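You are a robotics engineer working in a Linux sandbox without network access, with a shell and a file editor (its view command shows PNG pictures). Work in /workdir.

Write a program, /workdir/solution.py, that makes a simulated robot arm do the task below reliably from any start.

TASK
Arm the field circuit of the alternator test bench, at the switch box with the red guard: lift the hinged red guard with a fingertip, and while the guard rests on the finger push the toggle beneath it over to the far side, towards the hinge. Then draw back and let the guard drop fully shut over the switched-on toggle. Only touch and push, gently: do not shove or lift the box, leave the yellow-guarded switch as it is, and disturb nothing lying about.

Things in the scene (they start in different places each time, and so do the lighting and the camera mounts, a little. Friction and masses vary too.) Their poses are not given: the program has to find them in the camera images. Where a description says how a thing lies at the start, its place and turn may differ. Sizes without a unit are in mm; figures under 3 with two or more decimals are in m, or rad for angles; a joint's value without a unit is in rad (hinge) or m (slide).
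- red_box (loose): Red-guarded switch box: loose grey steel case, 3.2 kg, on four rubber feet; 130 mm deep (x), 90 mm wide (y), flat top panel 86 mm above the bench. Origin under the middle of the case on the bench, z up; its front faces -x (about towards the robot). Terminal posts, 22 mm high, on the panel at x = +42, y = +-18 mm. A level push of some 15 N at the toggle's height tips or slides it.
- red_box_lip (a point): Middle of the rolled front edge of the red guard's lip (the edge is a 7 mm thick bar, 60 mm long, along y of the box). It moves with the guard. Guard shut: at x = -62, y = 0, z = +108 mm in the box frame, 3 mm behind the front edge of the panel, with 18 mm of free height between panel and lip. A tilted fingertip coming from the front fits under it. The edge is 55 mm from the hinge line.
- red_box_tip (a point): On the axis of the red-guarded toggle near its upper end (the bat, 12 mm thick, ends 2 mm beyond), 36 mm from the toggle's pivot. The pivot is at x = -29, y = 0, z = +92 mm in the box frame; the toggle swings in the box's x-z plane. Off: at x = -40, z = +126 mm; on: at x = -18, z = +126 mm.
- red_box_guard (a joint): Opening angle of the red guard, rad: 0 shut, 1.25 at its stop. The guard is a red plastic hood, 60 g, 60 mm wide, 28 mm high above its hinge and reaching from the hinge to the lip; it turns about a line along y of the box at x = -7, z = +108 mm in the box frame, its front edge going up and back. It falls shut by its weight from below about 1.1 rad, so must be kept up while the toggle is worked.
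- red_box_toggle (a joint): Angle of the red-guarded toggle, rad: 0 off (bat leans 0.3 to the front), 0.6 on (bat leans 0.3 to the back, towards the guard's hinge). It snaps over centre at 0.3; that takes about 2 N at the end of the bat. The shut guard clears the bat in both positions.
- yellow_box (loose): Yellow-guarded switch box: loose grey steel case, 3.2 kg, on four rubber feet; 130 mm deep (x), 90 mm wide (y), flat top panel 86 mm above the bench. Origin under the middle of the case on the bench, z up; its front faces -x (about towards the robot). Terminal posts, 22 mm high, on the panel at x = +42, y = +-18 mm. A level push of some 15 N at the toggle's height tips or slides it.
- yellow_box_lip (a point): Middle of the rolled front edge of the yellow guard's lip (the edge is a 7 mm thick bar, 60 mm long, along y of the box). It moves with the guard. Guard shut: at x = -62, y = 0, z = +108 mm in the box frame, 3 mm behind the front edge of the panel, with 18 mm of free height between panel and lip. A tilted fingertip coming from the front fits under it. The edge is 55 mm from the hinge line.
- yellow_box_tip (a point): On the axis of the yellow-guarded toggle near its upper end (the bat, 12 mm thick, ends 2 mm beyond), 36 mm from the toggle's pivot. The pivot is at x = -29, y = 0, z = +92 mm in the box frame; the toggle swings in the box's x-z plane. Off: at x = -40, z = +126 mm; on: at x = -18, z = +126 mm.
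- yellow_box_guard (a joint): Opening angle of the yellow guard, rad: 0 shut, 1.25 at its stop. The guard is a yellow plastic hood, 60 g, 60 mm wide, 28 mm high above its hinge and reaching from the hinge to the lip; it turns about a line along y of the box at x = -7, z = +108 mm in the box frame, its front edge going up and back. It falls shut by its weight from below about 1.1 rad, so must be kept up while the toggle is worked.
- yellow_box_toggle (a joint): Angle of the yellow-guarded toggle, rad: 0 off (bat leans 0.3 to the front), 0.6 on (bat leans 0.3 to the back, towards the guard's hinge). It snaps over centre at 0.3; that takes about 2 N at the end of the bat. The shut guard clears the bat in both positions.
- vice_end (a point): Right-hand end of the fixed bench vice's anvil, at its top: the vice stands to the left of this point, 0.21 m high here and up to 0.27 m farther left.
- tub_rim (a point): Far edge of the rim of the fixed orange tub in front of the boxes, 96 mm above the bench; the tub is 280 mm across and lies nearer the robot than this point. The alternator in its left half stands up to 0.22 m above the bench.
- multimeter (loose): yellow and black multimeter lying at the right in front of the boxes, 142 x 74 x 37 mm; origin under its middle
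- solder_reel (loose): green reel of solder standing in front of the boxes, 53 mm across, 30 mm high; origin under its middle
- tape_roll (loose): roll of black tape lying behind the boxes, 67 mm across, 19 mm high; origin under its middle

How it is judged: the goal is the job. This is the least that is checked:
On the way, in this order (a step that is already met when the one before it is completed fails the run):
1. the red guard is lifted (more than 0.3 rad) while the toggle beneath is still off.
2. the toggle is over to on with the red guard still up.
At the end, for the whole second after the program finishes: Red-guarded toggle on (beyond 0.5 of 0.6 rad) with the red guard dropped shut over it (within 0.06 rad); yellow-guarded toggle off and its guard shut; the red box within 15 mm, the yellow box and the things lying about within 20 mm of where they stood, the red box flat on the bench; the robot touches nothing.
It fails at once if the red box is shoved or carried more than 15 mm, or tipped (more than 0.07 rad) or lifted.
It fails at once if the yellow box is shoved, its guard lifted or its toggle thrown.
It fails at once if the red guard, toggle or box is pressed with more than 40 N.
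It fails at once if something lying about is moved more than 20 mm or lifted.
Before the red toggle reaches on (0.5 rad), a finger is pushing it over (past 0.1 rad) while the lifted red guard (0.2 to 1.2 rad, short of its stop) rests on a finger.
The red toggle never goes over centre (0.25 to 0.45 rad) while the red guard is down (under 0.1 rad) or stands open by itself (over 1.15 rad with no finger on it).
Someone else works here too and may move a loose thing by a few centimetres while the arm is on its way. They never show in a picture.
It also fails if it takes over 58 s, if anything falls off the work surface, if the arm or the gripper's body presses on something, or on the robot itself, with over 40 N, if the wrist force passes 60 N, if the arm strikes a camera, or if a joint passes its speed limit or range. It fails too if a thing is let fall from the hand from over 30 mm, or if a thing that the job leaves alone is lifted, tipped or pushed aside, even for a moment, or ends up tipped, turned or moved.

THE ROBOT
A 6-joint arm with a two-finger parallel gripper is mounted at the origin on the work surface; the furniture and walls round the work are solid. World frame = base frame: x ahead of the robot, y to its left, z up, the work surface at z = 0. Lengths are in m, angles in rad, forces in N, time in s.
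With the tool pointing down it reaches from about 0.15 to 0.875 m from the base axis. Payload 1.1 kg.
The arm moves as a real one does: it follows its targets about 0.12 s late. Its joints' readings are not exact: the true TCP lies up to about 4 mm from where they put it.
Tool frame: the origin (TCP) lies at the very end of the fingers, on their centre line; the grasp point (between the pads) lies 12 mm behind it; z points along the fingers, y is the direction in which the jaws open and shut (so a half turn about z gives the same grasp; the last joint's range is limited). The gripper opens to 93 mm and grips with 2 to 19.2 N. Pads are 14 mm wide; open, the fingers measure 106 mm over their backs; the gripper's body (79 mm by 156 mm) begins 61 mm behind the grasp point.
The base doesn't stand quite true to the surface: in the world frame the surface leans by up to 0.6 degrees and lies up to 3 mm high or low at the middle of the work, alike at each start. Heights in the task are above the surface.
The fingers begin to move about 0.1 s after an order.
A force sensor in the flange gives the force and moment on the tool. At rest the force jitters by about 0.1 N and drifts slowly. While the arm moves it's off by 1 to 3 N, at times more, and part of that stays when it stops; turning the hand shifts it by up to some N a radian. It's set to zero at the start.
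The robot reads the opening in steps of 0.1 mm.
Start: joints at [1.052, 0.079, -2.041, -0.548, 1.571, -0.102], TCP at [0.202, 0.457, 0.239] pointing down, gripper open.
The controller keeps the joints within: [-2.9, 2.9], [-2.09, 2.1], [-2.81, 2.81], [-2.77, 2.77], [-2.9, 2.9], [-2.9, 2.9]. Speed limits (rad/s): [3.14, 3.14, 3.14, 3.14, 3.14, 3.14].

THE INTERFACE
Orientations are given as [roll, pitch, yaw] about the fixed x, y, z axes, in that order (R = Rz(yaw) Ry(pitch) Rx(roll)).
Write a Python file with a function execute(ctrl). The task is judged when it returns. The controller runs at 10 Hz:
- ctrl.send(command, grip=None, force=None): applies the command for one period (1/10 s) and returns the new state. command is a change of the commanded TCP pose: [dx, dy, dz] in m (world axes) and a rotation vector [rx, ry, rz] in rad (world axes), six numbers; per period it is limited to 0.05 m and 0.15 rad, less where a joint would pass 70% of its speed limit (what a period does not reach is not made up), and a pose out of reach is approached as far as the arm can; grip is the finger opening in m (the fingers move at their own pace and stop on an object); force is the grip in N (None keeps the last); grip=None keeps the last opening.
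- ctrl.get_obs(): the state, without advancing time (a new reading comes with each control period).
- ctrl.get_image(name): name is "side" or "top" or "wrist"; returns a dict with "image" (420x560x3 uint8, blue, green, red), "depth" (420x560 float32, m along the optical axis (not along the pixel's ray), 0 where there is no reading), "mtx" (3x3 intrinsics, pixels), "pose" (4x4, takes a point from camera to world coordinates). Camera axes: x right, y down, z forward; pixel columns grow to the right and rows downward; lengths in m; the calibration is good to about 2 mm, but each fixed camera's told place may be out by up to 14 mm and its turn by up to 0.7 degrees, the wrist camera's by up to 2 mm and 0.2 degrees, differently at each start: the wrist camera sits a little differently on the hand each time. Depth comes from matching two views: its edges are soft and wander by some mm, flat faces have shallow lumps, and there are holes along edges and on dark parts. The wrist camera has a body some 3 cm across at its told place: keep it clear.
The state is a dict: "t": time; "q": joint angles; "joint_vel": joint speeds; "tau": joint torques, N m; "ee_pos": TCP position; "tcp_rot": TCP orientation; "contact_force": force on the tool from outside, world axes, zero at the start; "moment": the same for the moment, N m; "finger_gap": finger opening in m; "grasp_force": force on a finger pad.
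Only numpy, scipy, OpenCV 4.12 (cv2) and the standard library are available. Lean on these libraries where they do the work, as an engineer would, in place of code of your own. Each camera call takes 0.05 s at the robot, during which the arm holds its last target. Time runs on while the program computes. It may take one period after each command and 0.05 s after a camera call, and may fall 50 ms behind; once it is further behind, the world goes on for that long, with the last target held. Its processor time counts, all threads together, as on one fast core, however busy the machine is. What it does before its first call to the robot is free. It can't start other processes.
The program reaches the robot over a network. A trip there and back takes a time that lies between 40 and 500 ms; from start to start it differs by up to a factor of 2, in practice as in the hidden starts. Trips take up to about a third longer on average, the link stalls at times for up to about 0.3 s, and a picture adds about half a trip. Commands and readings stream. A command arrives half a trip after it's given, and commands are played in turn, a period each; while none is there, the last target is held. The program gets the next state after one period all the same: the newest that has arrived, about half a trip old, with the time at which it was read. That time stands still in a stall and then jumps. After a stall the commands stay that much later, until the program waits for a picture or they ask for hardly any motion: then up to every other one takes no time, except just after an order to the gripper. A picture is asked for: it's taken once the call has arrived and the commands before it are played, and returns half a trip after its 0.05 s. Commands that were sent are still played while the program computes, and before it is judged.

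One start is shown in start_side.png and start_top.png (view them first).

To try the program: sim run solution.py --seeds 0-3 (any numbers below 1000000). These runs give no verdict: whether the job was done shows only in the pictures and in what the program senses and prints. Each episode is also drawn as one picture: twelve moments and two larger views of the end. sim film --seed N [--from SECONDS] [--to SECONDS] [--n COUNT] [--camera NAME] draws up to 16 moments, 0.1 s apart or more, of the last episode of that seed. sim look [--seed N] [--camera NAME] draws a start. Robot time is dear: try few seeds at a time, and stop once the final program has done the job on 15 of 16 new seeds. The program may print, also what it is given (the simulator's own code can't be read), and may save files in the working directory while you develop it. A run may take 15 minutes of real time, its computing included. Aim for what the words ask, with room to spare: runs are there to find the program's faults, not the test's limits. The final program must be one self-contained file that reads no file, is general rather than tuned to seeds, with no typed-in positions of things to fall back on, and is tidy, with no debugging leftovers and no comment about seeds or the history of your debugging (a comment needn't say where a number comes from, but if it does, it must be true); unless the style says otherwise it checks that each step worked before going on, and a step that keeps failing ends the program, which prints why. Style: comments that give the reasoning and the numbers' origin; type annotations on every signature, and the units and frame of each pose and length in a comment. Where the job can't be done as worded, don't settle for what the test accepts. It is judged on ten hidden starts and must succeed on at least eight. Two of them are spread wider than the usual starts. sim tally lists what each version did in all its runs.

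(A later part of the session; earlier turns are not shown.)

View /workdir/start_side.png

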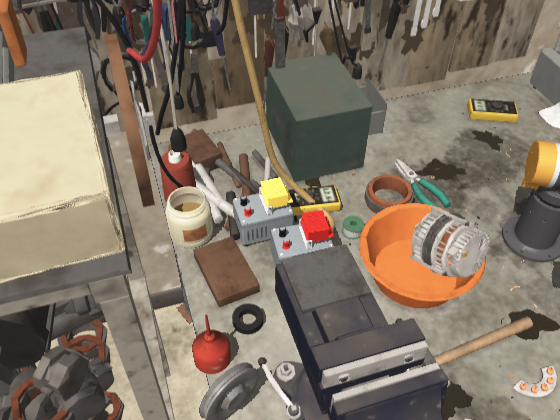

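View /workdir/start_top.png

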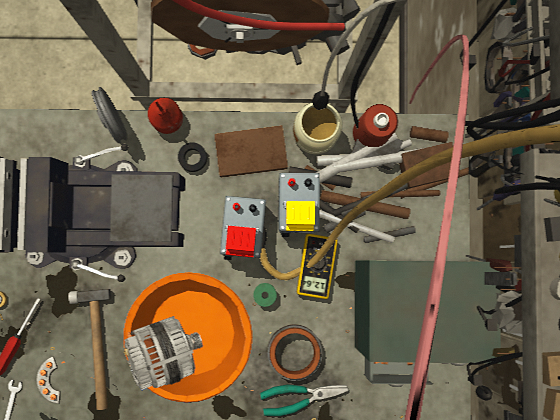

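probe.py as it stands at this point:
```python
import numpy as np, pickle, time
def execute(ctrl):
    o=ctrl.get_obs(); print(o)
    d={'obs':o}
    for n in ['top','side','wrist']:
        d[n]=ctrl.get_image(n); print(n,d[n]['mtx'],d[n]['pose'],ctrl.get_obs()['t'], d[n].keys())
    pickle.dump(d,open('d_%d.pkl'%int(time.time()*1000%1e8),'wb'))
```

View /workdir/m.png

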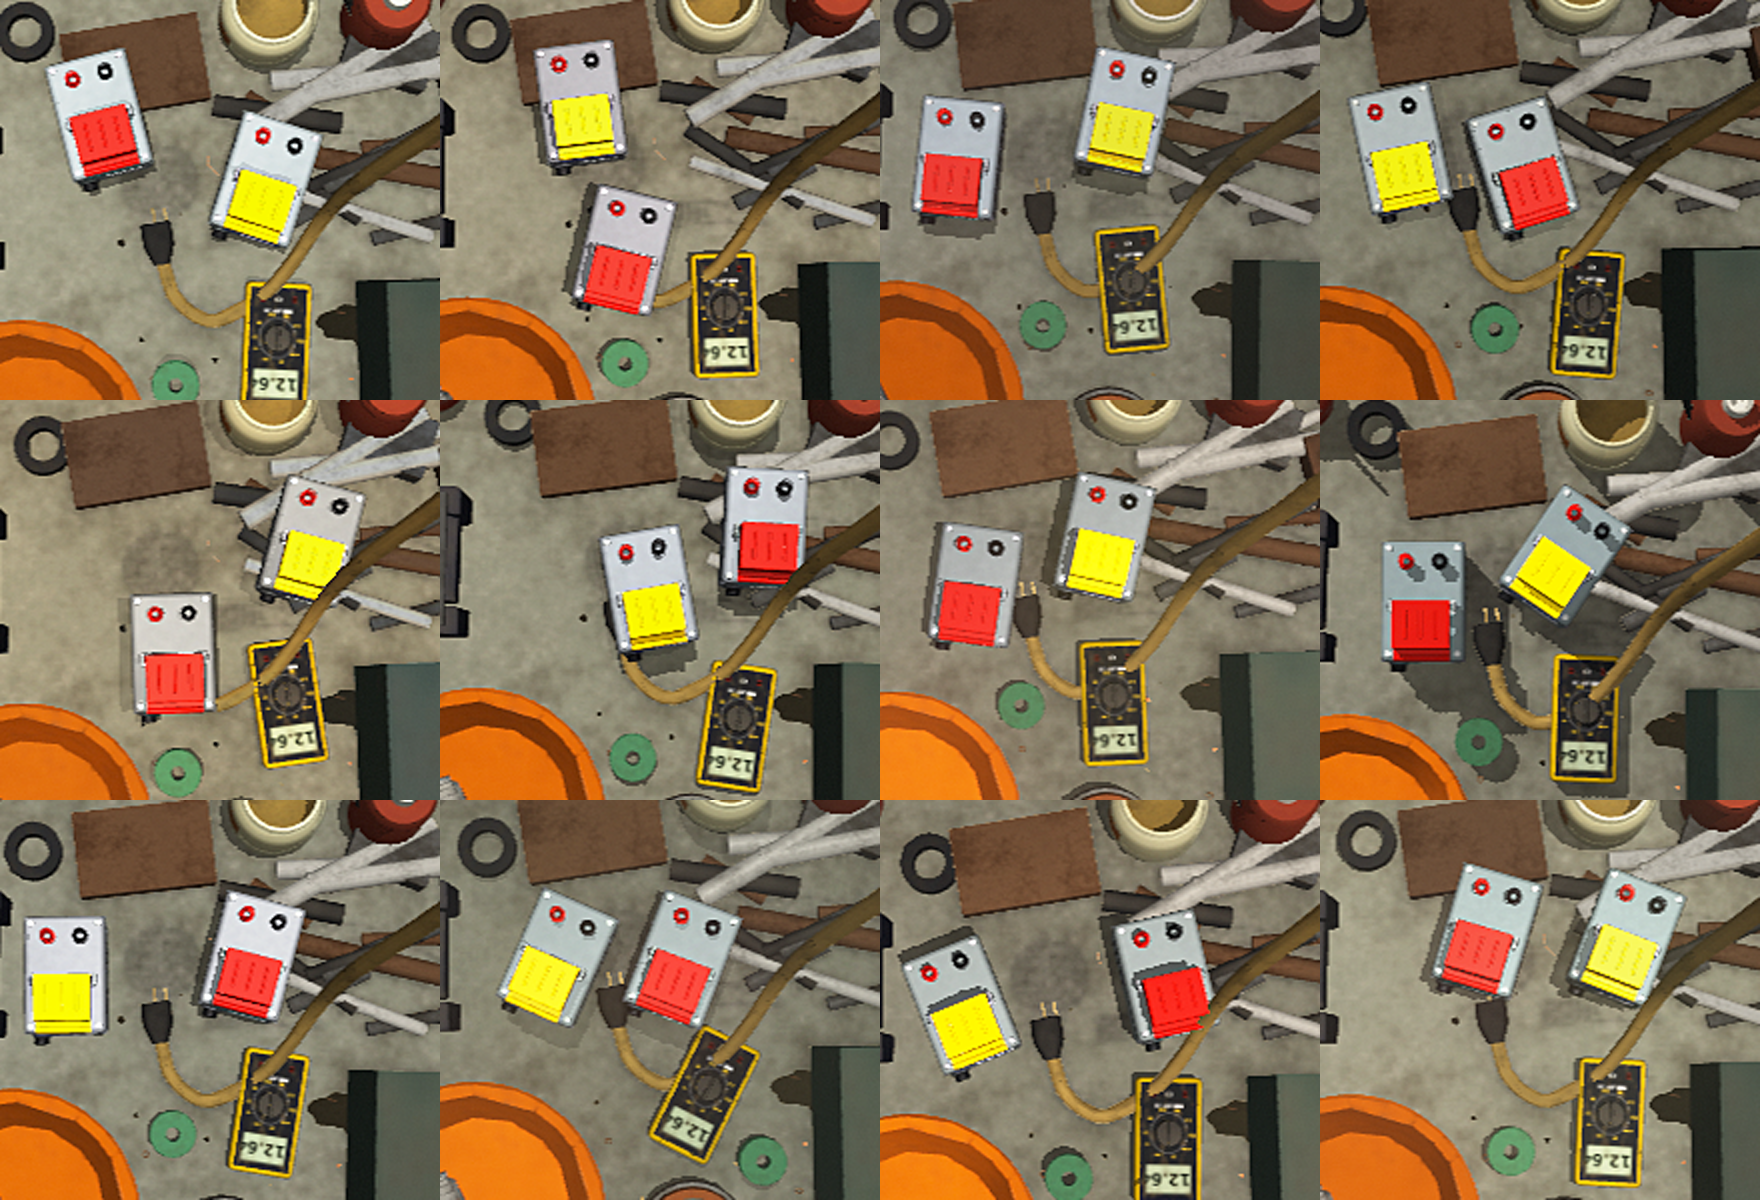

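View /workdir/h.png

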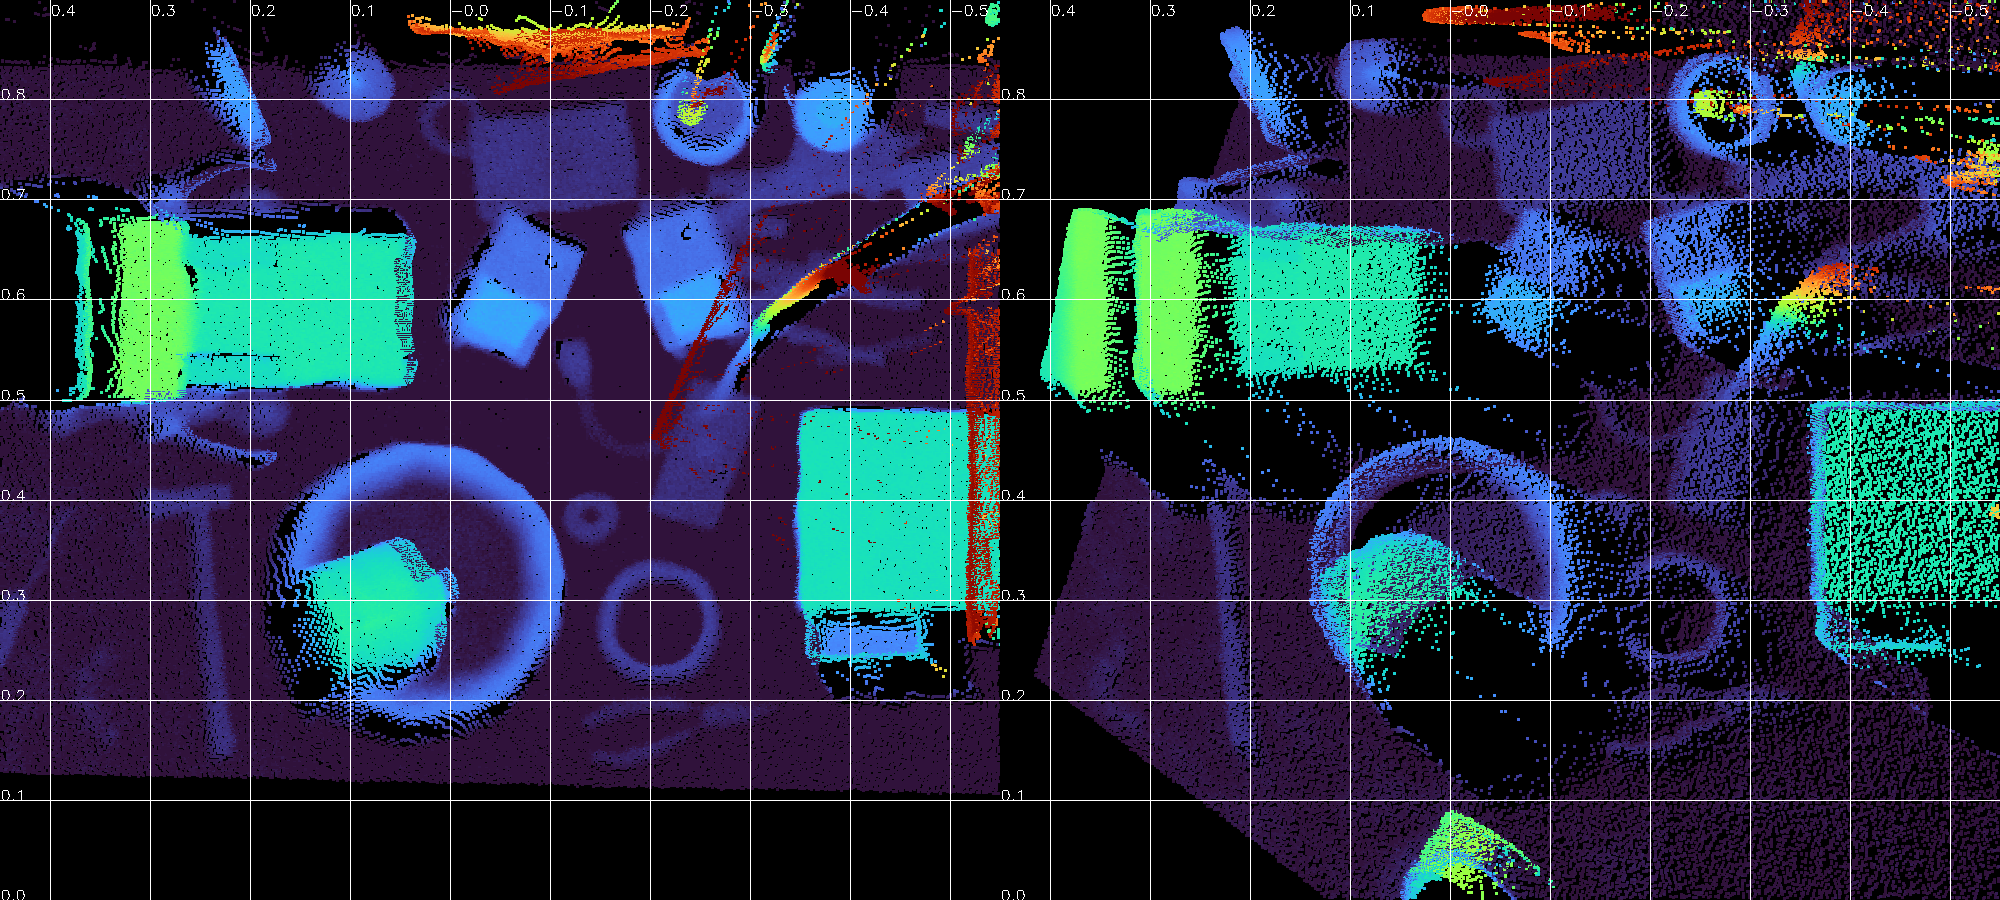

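```bash
cd /workdir; cat > probe.py <<'E'
import numpy as np, pickle, time, cv2
from scipy.spatial.transform import Rotation as Ro
def cloud(d):
    h,w=d['depth'].shape; v,u=np.mgrid[:h,:w]; K=d['mtx']; z=d['depth']
    P=np.stack([(u-K[0,2])/K[0,0]*z,(v-K[1,2])/K[1,1]*z,z],-1)
    return P@d['pose'][:3,:3].T+d['pose'][:3,3]
def tool(yaw,tilt):
    return Ro.from_euler('z',yaw)*Ro.from_euler('y',-(np.pi/2-tilt))*Ro.from_euler('x',np.pi)
def execute(ctrl):
    o=ctrl.get_obs(); log=[]; shots=[]
    S={'p':o['ee_pos'].copy(),'R':Ro.from_euler('xyz',o['tcp_rot'])}
    def send(c,g=None):
        o=ctrl.send(c,grip=g); log.append((S['p'].copy(),S['R'].as_rotvec(),o)); return o
    def move(p,R,T,g=None):
        p0,R0=S['p'],S['R']; rv=(R*R0.inv()).as_rotvec(); n=int(T*10)
        for i in range(1,n+1):
            s=i/n; s=s*s*(3-2*s)
            pn=p0+s*(np.array(p)-p0); Rn=Ro.from_rotvec(rv*s)*R0
            c=np.r_[pn-S['p'],(Rn*S['R'].inv()).as_rotvec()]; S['p'],S['R']=pn,Rn; send(c,g)
    def shot(names):
        for _ in range(7): send(np.zeros(6))
        for n in names: shots.append((n,ctrl.get_image(n),ctrl.get_obs()))
    t=ctrl.get_image('top'); shots.append(('top',t,o)); P=cloud(t); b,g,r=t['image'].astype(int).transpose(2,0,1)
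    m=(r>150)&(g<0.35*r)&(b<0.35*r)&(P[...,2]>.11)&(P[...,2]<.16)&(P[...,0]<.72)&(P[...,0]>.4)&(P[...,1]>-.35)&(P[...,1]<.1)
    c=np.median(P[m],0); print(c)
    move([0.2,0.42,0.38],S['R'],1.2,0.0); shot(['wrist'])
    move([0.40,0.22,0.40],tool(0.5,1.4),1.5)
    move([c[0]-.12,c[1],0.33],tool(-0.2,1.0),2); shot(['wrist','side','top'])
    move([c[0]-.10,c[1],0.22],tool(-0.2,0.8),1.5); shot(['wrist','side','top'])
    move([c[0]-.075,c[1],0.16],tool(-0.2,0.75),1.2); shot(['wrist','side','top'])
    move([c[0]-.07,c[1],0.125],tool(-0.2,0.75),1.2); shot(['wrist','side','top'])
    move([c[0]-.07,c[1],0.125],tool(-0.2,0.75),0.5,0.006); shot(['wrist'])
    move([c[0]-.10,c[1],0.30],tool(-0.2,0.75),1.5)
    move([c[0]-.10,c[1],0.36],tool(0.4,0.6),1.5); shot(['side','top'])
    move([c[0]-.10,c[1],0.36],tool(-0.6,0.7)*Ro.from_euler('z',0.6),2); shot(['side','top'])
    pickle.dump((log,shots),open('p_%d.pkl'%int(time.time()*1000%1e8),'wb'))
E
sim run probe.py --seeds 1; ls . pics
```

```text
seed 1: ran (27.62 s, 0.27 s of it while the program computed)
  peaks (forces smoothed over 0.04 s; joint_speed as a share of its limit): {'wrist_N': 0.49, 'joint_speed': 0.4}
  printed:
    [ 0.59553913 -0.24505637  0.12767703]
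seed 1 drawn, picture: /workdir/pics/film_3_1.png
1 run
.:
d_18610365.pkl
d_18617056.pkl
h.png
m.png
p_19012123.pkl
pics
probe.py
start_side.png
start_top.png
v.py

pics:
film_3_1.png
look_1.png
look_10.png
look_11.png
look_12.png
look_13.png
look_14.png
look_15.png
look_2.png
look_3.png
look_4.png
look_5.png
look_6.png
look_7.png
look_8.png
look_9.png
```

```bash
cd /workdir; cat > v2.py <<'E'
import cv2,numpy as np,pickle,glob,sys
log,shots=pickle.load(open(sorted(glob.glob('p_*.pkl'))[0],'rb'))
W=[s for s in shots if s[0]=='wrist']
im=[s[1]['image'] for s in W]
cv2.imwrite('w.png',np.vstack([np.hstack(im[:3]),np.hstack(im[3:6])]))
dm=[cv2.applyColorMap(np.clip(s[1]['depth']/0.4*255,0,255).astype(np.uint8),cv2.COLORMAP_TURBO) for s in W]
cv2.imwrite('wd.png',np.vstack([np.hstack(dm[:3]),np.hstack(dm[3:6])]))
S=[s[1]['image'] for s in shots if s[0]=='side']
cv2.imwrite('s.png',np.vstack([np.hstack(S[:3]),np.hstack(S[3:6])]))
cv2.imwrite('w4.png',cv2.resize(im[4],None,fx=3,fy=3,interpolation=cv2.INTER_CUBIC))
E
python v2.py
```

View /workdir/w.png

View /workdir/wd.png

View /workdir/s.png

View /workdir/pics/film_3_1.png

View /workdir/w4.png

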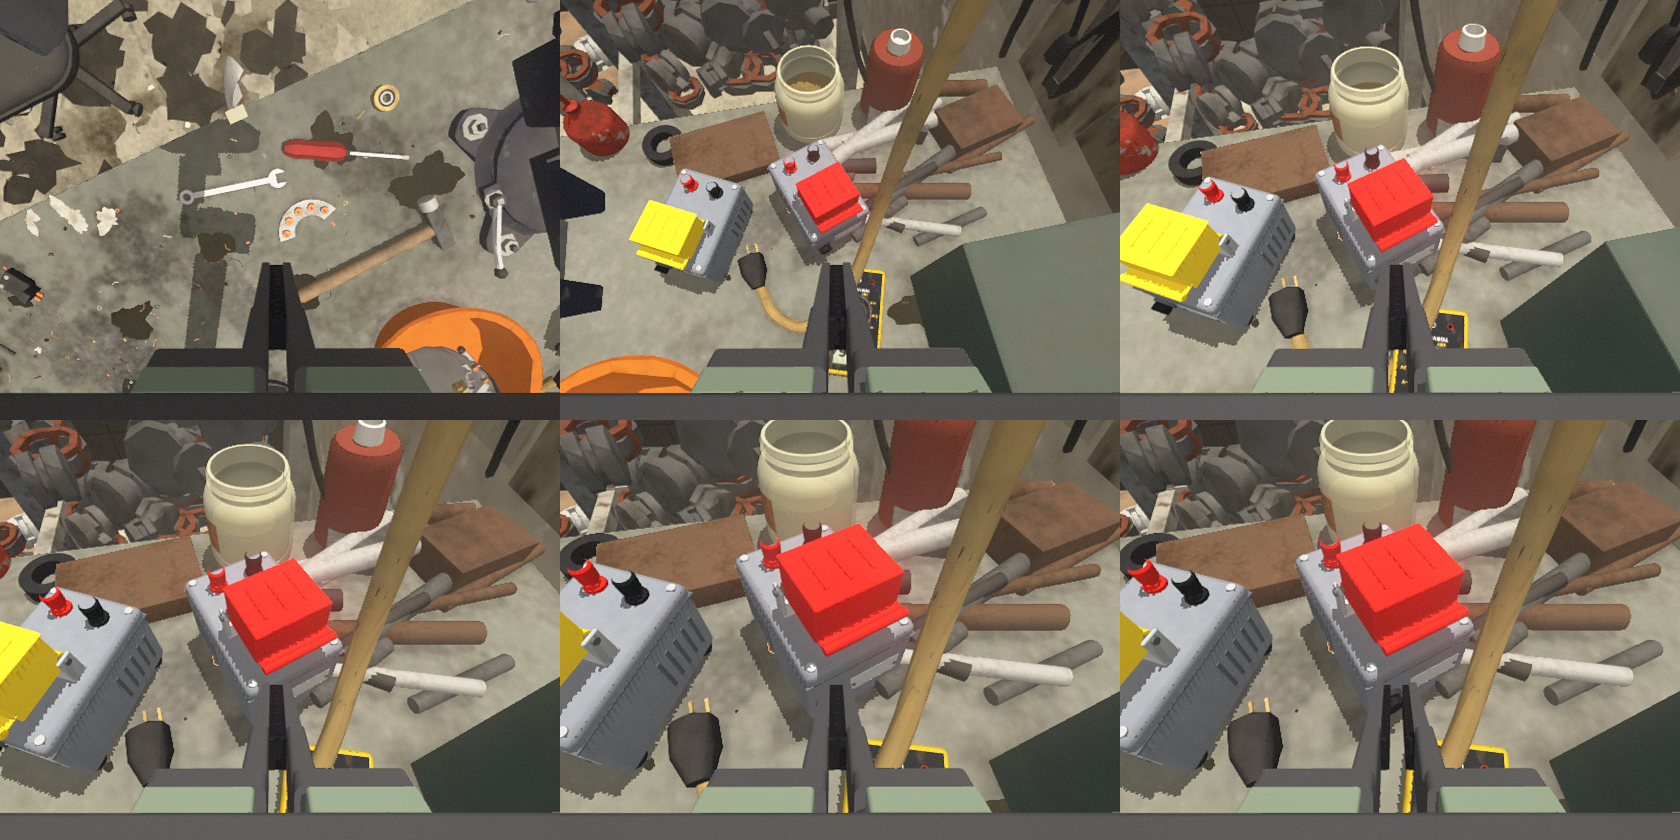

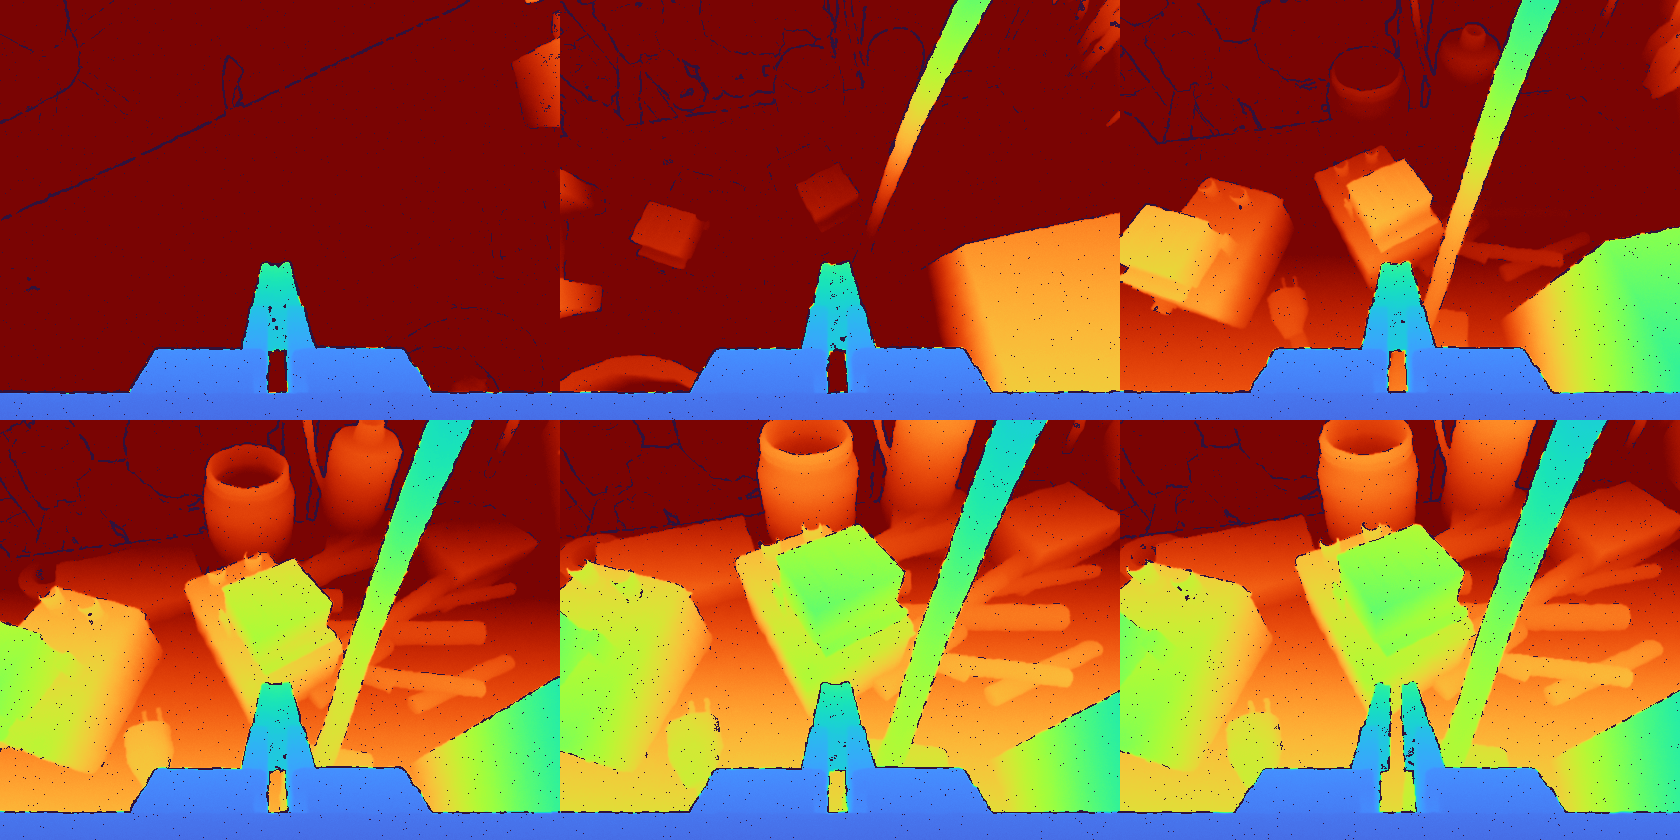

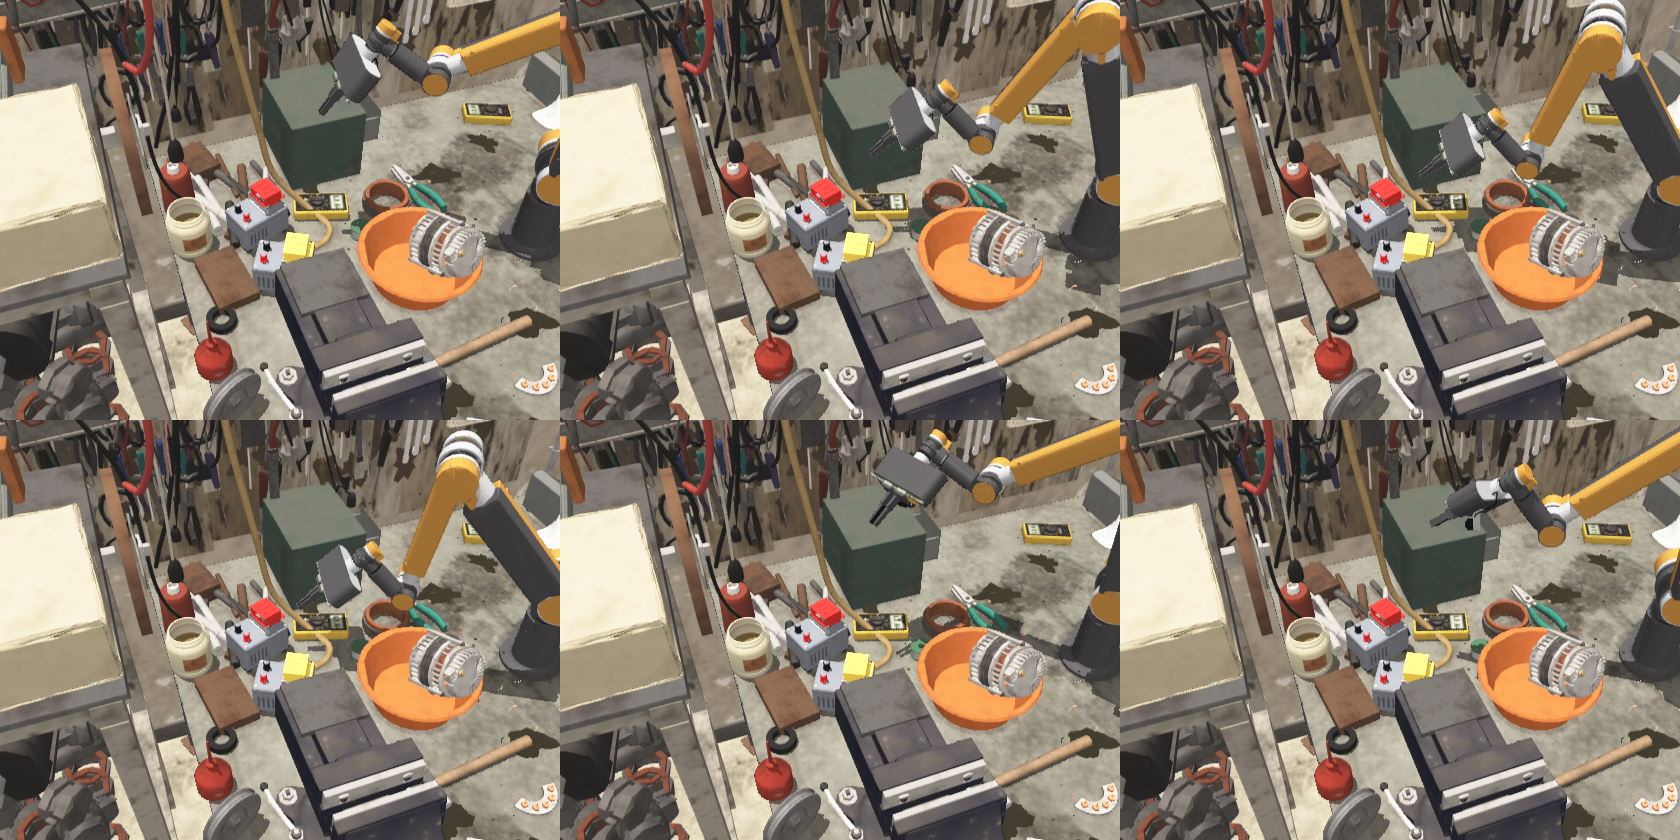

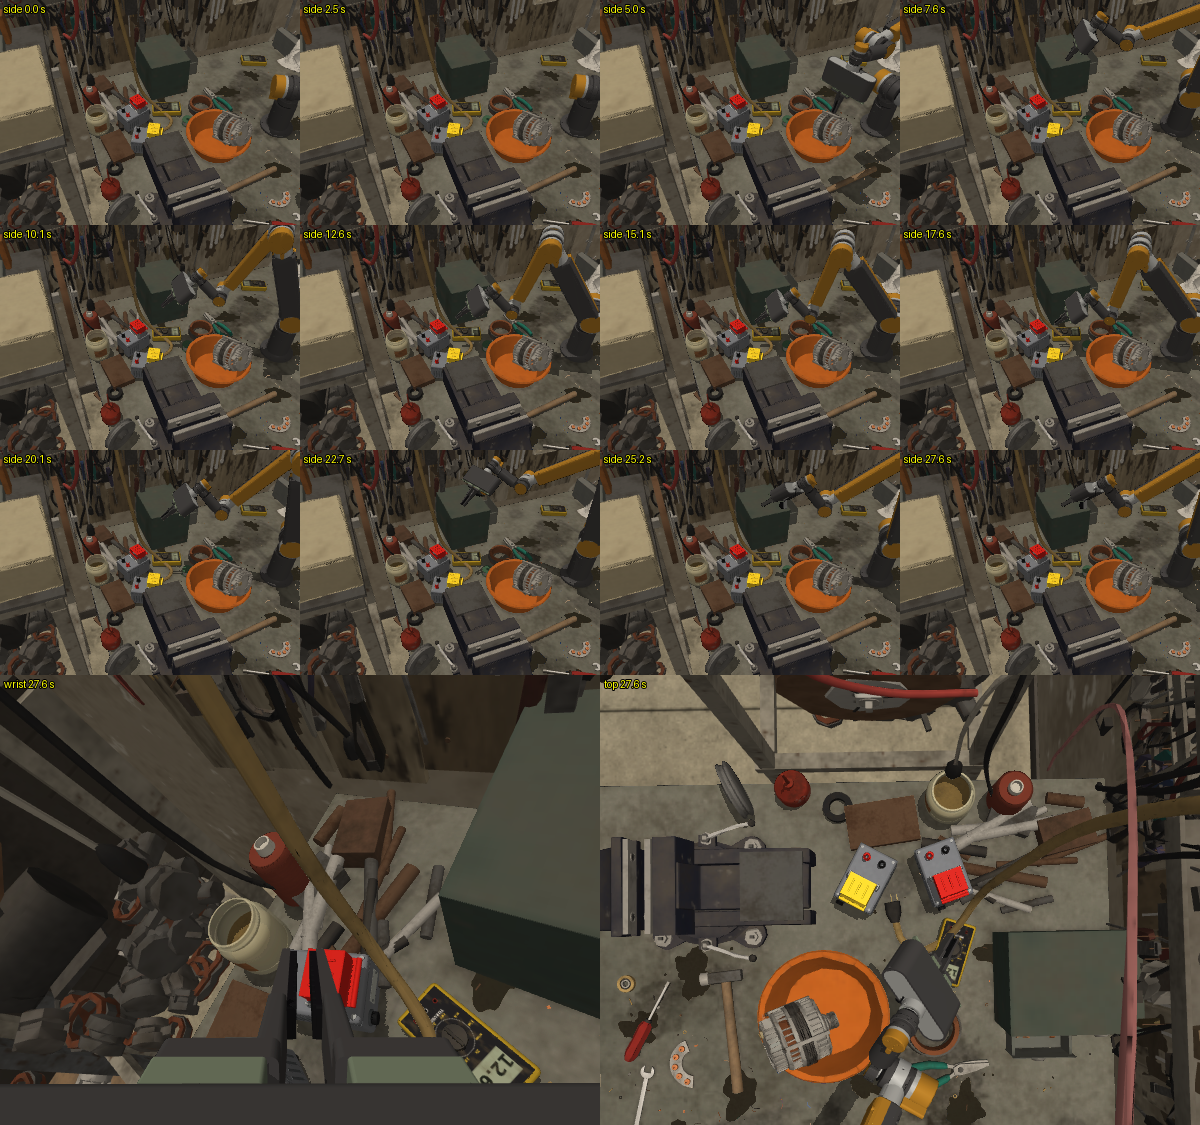

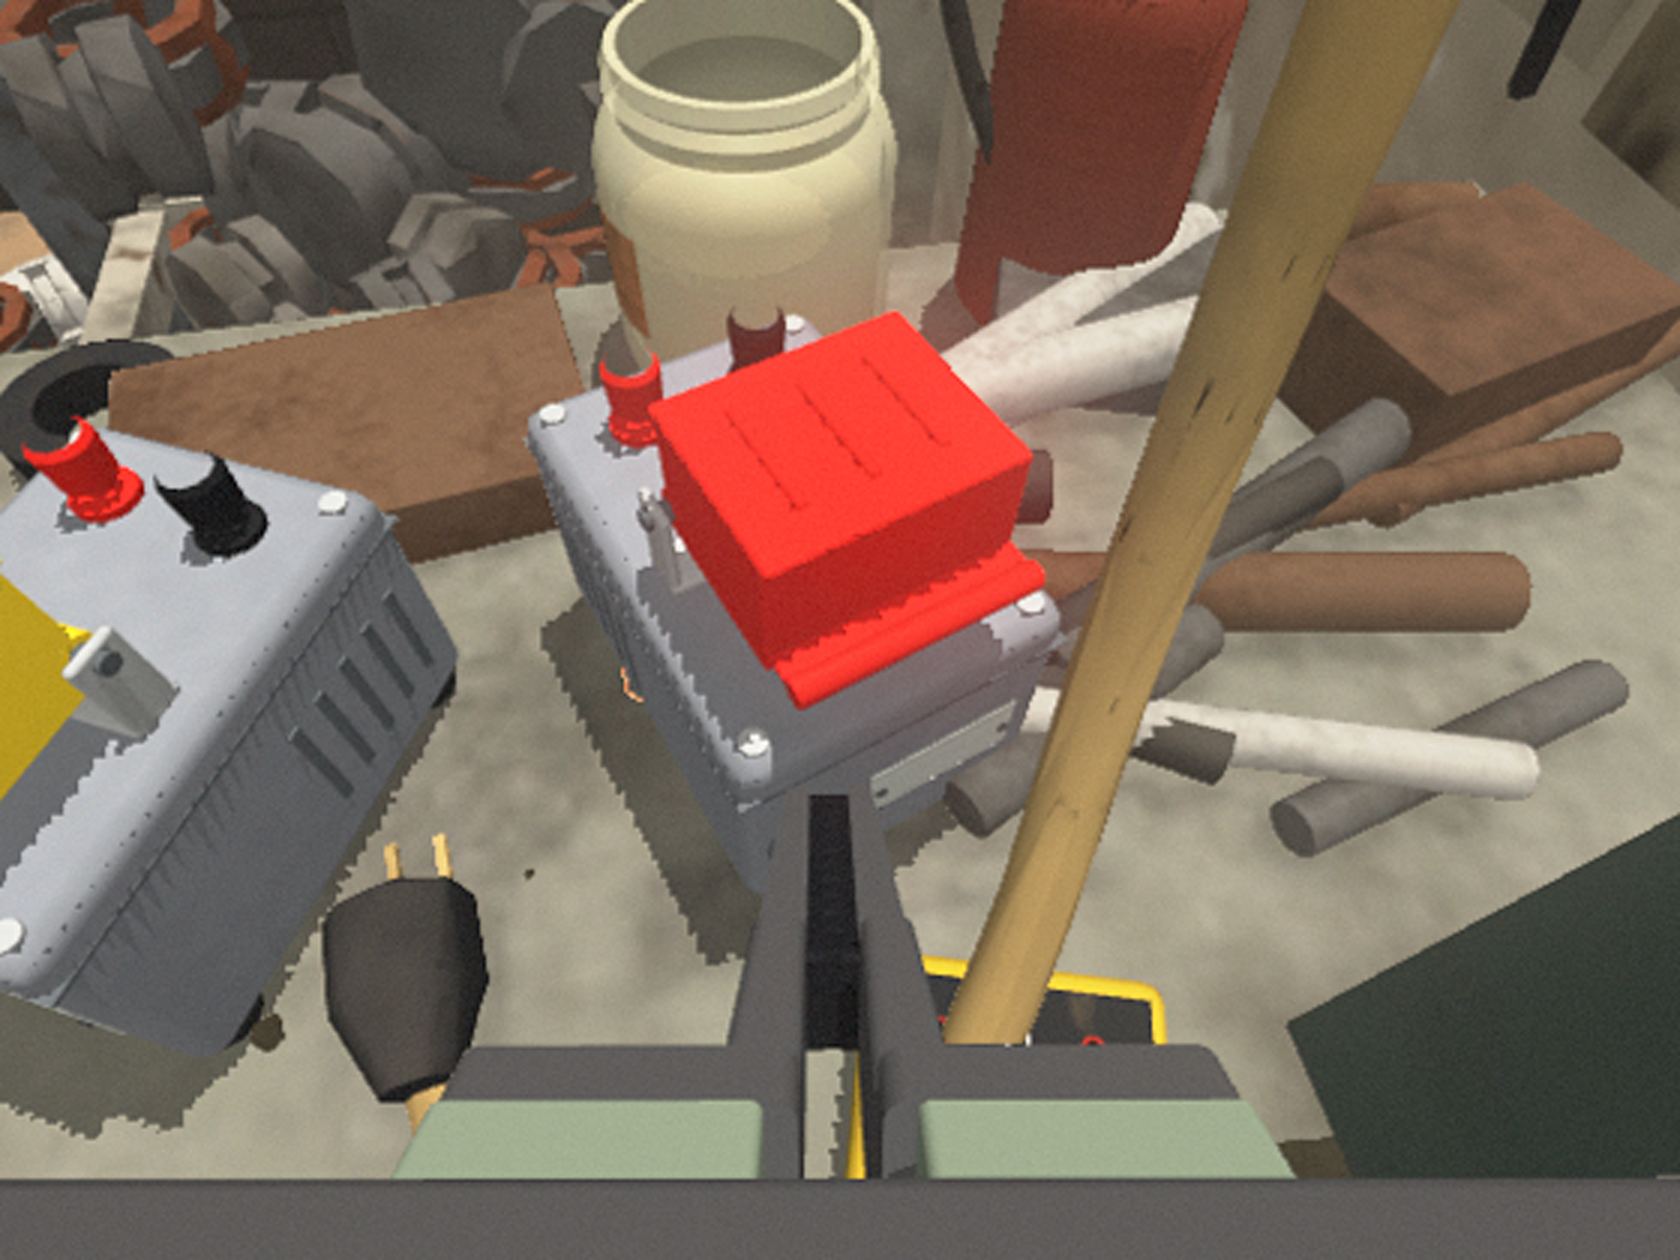

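```bash
cd /workdir; cat > k.py <<'E'
import cv2,numpy as np,pickle,glob,sys
from scipy.spatial.transform import Rotation as Ro
from scipy.optimize import least_squares
np.set_printoptions(precision=4,suppress=True,linewidth=160)
log,shots=pickle.load(open(sorted(glob.glob('p_*.pkl'))[0],'rb'))
Q=np.array([l[2]['q'] for l in log]);P=np.array([l[2]['ee_pos'] for l in log]);R=Ro.from_euler('xyz',[l[2]['tcp_rot'] for l in log])
def fk(x,Q):
    d1,a2,a3,d4,d5,d6=x
    q1,q2,q3,q4,q5,q6=Q.T
    r=np.c_[np.cos(q1),np.sin(q1),0*q1];l=np.c_[-np.sin(q1),np.cos(q1),0*q1];z=np.array([0,0,1.])
    def v(a): return np.sin(a)[:,None]*r+np.cos(a)[:,None]*z
    return d1*z+a2*v(q2)+a3*v(q2-q3)+d4*l+d5*v(q2-q3+q4)+d6*R.as_matrix()[:,:,2]
s=least_squares(lambda x:(fk(x,Q)-P).ravel(),[.2,.4,.4,.05,.1,.2]);print(s.x,np.abs(s.fun).max())
for n,d,o in shots:
    if n=='wrist':
        T=np.eye(4);T[:3,:3]=Ro.from_euler('xyz',o['tcp_rot']).as_matrix();T[:3,3]=o['ee_pos']
        C=np.linalg.inv(T)@d['pose'];print(o['q'],o['ee_pos'],C[:3,3],o['finger_gap'],o['contact_force'])
print(C)
for i in range(0,len(log),3):
    p,rv,o=log[i]; print(i,round(o['t'],2),(o['ee_pos']-p)*1000,(Ro.from_euler('xyz',o['tcp_rot'])*Ro.from_rotvec(rv).inv()).as_rotvec(),o['contact_force'])
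from probe import cloud
n,d,o=[s for s in shots if s[0]=='wrist'][0]
X=(cloud(d)-o['ee_pos'])@Ro.from_euler('xyz',o['tcp_rot']).as_matrix()*1000
for v in range(258,400,5): print(v,X[v,270],X[v,284],X[v,240])
E
python k.py
```

```text
[0.2402 0.3952 0.373  0.0511 0.148  0.2013] 1.985178688101996e-11
[ 1.0164 -0.1391 -1.843  -0.1335  1.5709 -0.1376] [0.2003 0.4205 0.3809] [ 0.0659 -0.0027 -0.1431] 0.000484 [-0.0513  0.235  -0.7842]
[-0.662  -0.0224 -2.1895 -1.1204  1.8147 -0.3963] [ 0.4759 -0.2445  0.3308] [ 0.066  -0.0029 -0.1431] 0.000484 [-7.8772  0.9744 -1.8565]
[-0.6663  0.3844 -2.3269 -1.8576  1.8898 -0.3457] [ 0.4958 -0.2446  0.2209] [ 0.066  -0.0027 -0.1431] 0.000484 [-8.6125  0.5827 -2.4086]
[-0.6376  0.6419 -2.2619 -2.107   1.8864 -0.308 ] [ 0.5209 -0.2445  0.1609] [ 0.066  -0.0027 -0.1431] 0.000484 [-8.5562  0.9149 -2.397 ]
[-0.6307  0.7568 -2.2295 -2.1909  1.8817 -0.3028] [ 0.5259 -0.2445  0.1258] [ 0.066  -0.0027 -0.1432] 0.000484 [-8.3246  0.6069 -2.6464]
[-0.6307  0.7572 -2.2295 -2.1909  1.8816 -0.3028] [ 0.5258 -0.2445  0.1256] [ 0.0659 -0.0027 -0.1431] 0.00605 [-8.516   0.4932 -2.6379]
[[ 0.0003 -0.9672 -0.254   0.0659]
 [ 1.      0.0003  0.0002 -0.0027]
 [-0.0001 -0.254   0.9672 -0.1431]
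 [ 0.      0.      0.      1.    ]]
0 0.57 [ 0.046   0.6808 -2.716 ] [ 0.0001 -0.0001 -0.    ] [0.025  0.0515 0.0165]
3 0.89 [ -0.0335   8.3676 -33.6529] [-0.0012  0.0007  0.0005] [ 0.0492  0.1794 -0.8505]
6 1.19 [  0.7238  13.7545 -50.7533] [ 0.0012 -0.0007  0.0005] [-0.4196  0.2842 -1.2138]
9 1.47 [  0.7757  13.2142 -47.8508] [ 0.0023 -0.0014  0.0004] [ 0.539   1.0679 -1.3614]
12 1.77 [  0.2401   4.6376 -14.8514] [ 0.003  -0.0018  0.0003] [-0.6184  0.5552 -0.6857]
15 2.04 [0.2281 0.6934 0.6499] [ 0.0029 -0.0017  0.0001] [ 0.0141  0.5226 -0.1376]
18 2.39 [0.2423 0.4846 0.8012] [ 0.002  -0.0012  0.0001] [ 0.0089  0.2898 -0.5049]
21 3.03 [-19.812   20.9321  -1.1841] [-0.0113  0.0111  0.0662] [ 0.1526  0.5647 -0.6313]
24 3.34 [-47.2042  48.5002  -3.8756] [-0.029   0.0273  0.156 ] [-1.7625  0.1752 -0.9875]
27 3.62 [-59.7115  61.1919  -4.7879] [-0.037   0.0341  0.1974] [-1.1093 -0.5345 -2.015 ]
30 3.93 [-52.1116  53.3838  -3.8763] [-0.0332  0.0285  0.1723] [-4.4369 -0.5696 -3.1617]
33 4.24 [-22.4807  22.0491  -0.4831] [-0.0138  0.0091  0.0721] [-3.2073 -1.3313 -0.7872]
36 4.53 [-5.304  28.625   5.0004] [-0.0038  0.0222  0.0434] [-3.498  -0.7712 -0.7943]
39 4.84 [-11.7984  77.5872  12.088 ] [-0.0087  0.0646  0.1146] [-3.4668  0.1666 -0.3458]
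42 5.14 [-16.4013 107.1009  16.9654] [-0.0131  0.0894  0.1586] [-4.1732 -1.0051  0.1057]
45 5.42 [-18.5975 121.3658  19.4659] [-0.0152  0.101   0.1792] [-5.5087 -0.8733 -2.7616]
48 5.72 [-16.9454 108.9449  19.0111] [-0.0155  0.0878  0.1596] [-6.9136  0.5609 -2.0345]
51 6.03 [-12.0059  72.3228  11.7978] [-0.0101  0.0598  0.1044] [-7.5153 -0.8399 -0.1733]
54 6.34 [-3.7506 19.25    3.368 ] [-0.0035  0.0151  0.0266] [-8.8699  0.5279 -2.7296]
57 6.64 [0.0554 0.9727 0.8572] [-0.0009 -0.0018  0.0004] [-7.9745  1.0662 -1.8925]
60 6.92 [0.3493 0.858  1.0609] [-0.001  -0.0026  0.0004] [-8.0208  1.2955 -1.9698]
63 8.28 [-1.453   0.3666 12.4545] [ 0.0025  0.0164 -0.0002] [-8.52    0.9775 -1.8275]
66 8.57 [-4.5     0.2749 30.162 ] [ 0.0083  0.0466 -0.0002] [-8.1883  0.769  -1.7665]
69 8.86 [-5.8128  0.2043 37.3372] [ 0.0113  0.0603 -0.0003] [-8.2592 -0.171  -1.2163]
72 9.17 [-4.7422  0.182  31.1786] [ 0.0097  0.0506 -0.0003] [-8.347   0.6549 -2.2091]
75 9.43 [-2.4421  0.2496 17.5093] [ 0.0055  0.028  -0.0003] [-8.4485  1.0146 -2.4564]
78 9.77 [0.3154 0.3547 0.8374] [ 0.0002 -0.0001 -0.0003] [-8.304   0.7422 -2.0356]
81 10.06 [0.3611 0.4514 0.9321] [-0.0008 -0.0024 -0.0003] [-8.6287  0.6762 -2.4973]
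84 11.29 [-1.5484  0.4787  5.3283] [-0.      0.0013 -0.0003] [-8.2214  0.5005 -2.3811]
87 11.63 [-8.0679  0.4304 18.6096] [ 0.0033  0.0135 -0.0012] [-8.96    0.5147 -2.331 ]
90 11.92 [-9.8164  0.5816 24.5037] [ 0.004   0.0179 -0.0001] [-8.3773  1.0738 -2.0947]
93 12.23 [-6.2516  0.6186 15.633 ] [ 0.003   0.0116 -0.    ] [-8.7921  1.4966 -2.272 ]
96 12.54 [-0.4861  0.6049  2.0626] [ 0.0004  0.0002 -0.0001] [-8.655   0.7965 -2.4197]
99 12.82 [0.3255 0.5454 0.9458] [-0.0008 -0.0024 -0.0002] [-8.5449  0.9724 -2.4336]
102 14.11 [0.1946 0.5295 1.3727] [-0.0005 -0.002  -0.0003] [-8.5038  0.9752 -2.4885]
105 14.42 [-0.8389  0.5598  9.102 ] [-0.0006 -0.0021 -0.    ] [-8.7919  0.8736 -2.8643]
108 14.72 [-1.5616  0.5851 14.3214] [-0.0007 -0.0022 -0.0001] [-8.3817  0.5893 -2.3053]
111 15.01 [-1.3869  0.5584 12.5982] [-0.0005 -0.0019 -0.0002] [-8.2802 -0.0715 -2.2431]
114 15.31 [-0.2096  0.58    4.1666] [-0.0004 -0.0018 -0.0001] [-8.5241  0.978  -3.2349]
117 15.62 [0.3071 0.5743 0.7918] [-0.0005 -0.0021 -0.0001] [-8.2873  0.5485 -2.6992]
120 15.9 [0.337  0.5545 0.8359] [-0.0007 -0.0022 -0.0002] [-8.2458  0.5701 -2.6311]
123 17.2 [0.3045 0.5642 0.6446] [-0.0004 -0.002  -0.0002] [-8.3701  0.3802 -2.7009]
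126 17.48 [0.3109 0.5861 0.6414] [-0.0005 -0.002  -0.0001] [-8.5131  0.5854 -2.6846]
129 17.8 [0.3058 0.5954 0.6361] [-0.0005 -0.002  -0.0001] [-8.6915  0.5255 -2.7653]
132 18.1 [0.3065 0.5871 0.6202] [-0.0004 -0.002  -0.0001] [-8.3069  0.5304 -2.6216]
135 18.77 [  3.4061   0.5676 -17.5793] [-0.0004 -0.0018 -0.0002] [-8.7185  0.5695 -2.83  ]
138 19.07 [  8.114    1.1527 -42.5616] [ 0.0001 -0.0011  0.0008] [-8.4938  0.0225 -4.0892]
141 19.38 [  9.9089   0.9191 -51.4163] [-0.0009 -0.0024  0.0006] [-8.2242 -0.1199 -3.5227]
144 19.68 [  8.7425   0.8857 -44.1941] [-0.0016 -0.0033  0.0005] [-9.5555 -0.2403 -2.7559]
147 19.95 [  4.238    1.4474 -22.9724] [-0.0005 -0.0019  0.0005] [-8.21    0.7473 -3.5404]
150 20.27 [ 0.3817  1.1573 -6.1298] [-0.0025  0.0129 -0.061 ] [-7.7739  1.1279 -3.6853]
153 20.57 [  0.4028   0.8484 -15.491 ] [-0.0034  0.0383 -0.154 ] [-8.0643  0.0662 -3.7063]
156 20.88 [  0.288    0.5454 -18.8087] [-0.0042  0.0472 -0.1878] [-8.5475 -1.4936 -4.1242]
159 21.18 [  0.2505   0.4111 -16.4876] [-0.0034  0.0415 -0.1636] [-6.7723 -0.9578 -4.9617]
162 21.48 [ 0.1663  0.2216 -7.2959] [-0.001   0.0184 -0.0752] [-5.7288 -1.4101 -4.2473]
165 21.77 [0.1772 0.3012 0.2235] [ 0.0009 -0.0007 -0.0046] [-5.0368 -1.7753 -4.1609]
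168 22.07 [0.2631 0.4857 0.5351] [ 0.001  -0.0018 -0.0004] [-5.1699 -1.5298 -4.0657]
171 23.07 [0.3008 0.5236 0.7951] [-0.0139 -0.0036  0.0373] [-5.3158 -1.3529 -4.0851]
174 23.38 [ 0.1951 -0.1948  3.2971] [-0.0695 -0.0116  0.1699] [-5.8268 -1.9848 -4.0166]
177 23.68 [ 0.1722 -0.3752  3.095 ] [-0.1097 -0.014   0.2705] [-6.6281 -1.613  -4.05  ]
180 23.97 [ 0.1939 -0.3929  2.6369] [-0.1316 -0.0147  0.3272] [-7.0283  0.7327 -3.96  ]
183 24.27 [ 0.4798 -0.4471  1.5327] [-0.1209 -0.0125  0.305 ] [-7.9714  1.0299 -3.9197]
186 24.52 [ 0.5176 -0.1827  1.0995] [-0.1086 -0.012   0.2748] [-8.4192  2.9006 -5.7849]
189 24.86 [0.223  0.3919 0.4925] [-0.0427 -0.0051  0.1073] [-8.8997  4.3973 -4.6051]
192 25.17 [0.2096 0.4564 0.6857] [-0.0037 -0.0014  0.0049] [-9.0156  5.285  -4.5891]
195 25.48 [0.2029 0.3569 0.6625] [-0.0016 -0.0008 -0.0014] [-9.0786  5.6026 -4.7513]
258 [-147.3112   -7.3394  379.4515] [  65.9473   -2.7397 -143.0916] [-147.5543  -58.9915  380.0112]
263 [  65.9473   -2.7397 -143.0916] [0.9519 2.9746 9.5515] [-155.8426  -58.9795  377.7371]
268 [ 5.7316 -3.9431 -7.366 ] [ 6.8667  2.2673 -9.9207] [-165.8785  -59.3952  379.409 ]
273 [  5.424   -3.9064 -11.9905] [  6.0728   2.1581 -13.3924] [-175.1361  -59.5981  379.0944]
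278 [  5.7584  -3.8601 -17.6466] [  6.3567   1.971  -18.8903] [-184.7505  -59.8685  379.3803]
283 [  5.6801  -3.8244 -22.0993] [  6.2223   1.8282 -23.1847] [-192.8944  -59.7968  376.531 ]
288 [  5.5683  -3.7914 -26.2069] [  5.9      1.7083 -26.8461] [-204.318   -60.4296  380.0751]
293 [  5.6817  -3.7567 -30.4853] [  5.1595   1.6258 -29.5071] [-213.9419  -60.651   379.8557]
298 [  5.9952  -3.7208 -34.8689] [  5.2417   1.4909 -33.5064] [-224.1882  -60.9841  380.6227]
303 [  5.5822  -3.6985 -37.7267] [  6.034    1.3157 -38.5131] [-232.9051  -60.9995  378.5205]
308 [  65.9473   -2.7397 -143.0916] [  5.3297   1.2487 -40.6991] [-243.2109  -61.315   379.0917]
313 [  4.9873  -3.654  -43.3698] [  6.1867   1.0856 -45.33  ] [-252.0698  -61.3465  377.117 ]
318 [  4.7435  -3.6328 -46.0579] [  5.4603   1.0297 -47.1926] [-263.8812  -61.9057  379.8046]
323 [  3.353   -3.6289 -46.847 ] [  4.1874   1.0099 -48.1282] [-274.1166  -62.1605  379.7692]
328 [  1.2559  -3.635  -46.5602] [  1.8567   1.0538 -47.4551] [-284.5184  -62.4306  379.8484]
333 [ -0.4151  -3.635  -46.9322] [ -0.3155   1.0864 -47.075 ] [-294.7234  -62.6545  379.504 ]
338 [ -2.1805  -3.6363 -47.1745] [ -2.09     1.095  -47.3003] [-304.8143  -62.849   378.8869]
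343 [ -3.647   -3.6336 -47.8362] [ -3.6856   1.0934 -47.7818] [-313.9087  -62.8765  376.8105]
348 [ -5.7185  -3.6386 -47.6797] [-10.0877   1.3504 -41.8614] [  65.9473   -2.7397 -143.0916]
353 [  65.9473   -2.7397 -143.0916] [  65.9473   -2.7397 -143.0916] [ 17.7452 -10.0282 -80.641 ]
358 [-340.0349   -7.6033  369.0541] [  65.9473   -2.7397 -143.0916] [ 18.0071  -9.8295 -82.6169]
363 [  65.9473   -2.7397 -143.0916] [  65.9473   -2.7397 -143.0916] [ 18.2546  -9.6413 -84.4875]
368 [-367.3448   -7.7068  375.7822] [  65.9473   -2.7397 -143.0916] [ 17.9289  -9.5423 -85.5903]
373 [-381.1792   -7.7572  378.9271] [-370.5315   18.3401  366.5018] [ 17.9096  -9.4048 -87.0092]
378 [-393.0197   -7.7834  379.5284] [-382.3504   18.4776  367.385 ] [ 19.0195  -9.1194 -89.6568]
383 [-397.0693   -7.7245  371.3274] [-401.3447   18.9428  376.083 ] [ 17.1307  -9.2448 -88.8568]
388 [-406.6187   -7.7259  369.3669] [-406.0288   18.7389  368.7324] [ 17.408   -9.0823 -90.4559]
393 [-17.4487  -3.6024 -54.7896] [ 14.88    -0.4595 -89.0196] [ 20.3693  -8.582  -94.8333]
398 [ 20.4637  -3.2012 -96.0528] [ 19.5497  -0.7064 -95.1071] [ 20.6895  -8.4325 -96.2872]
```

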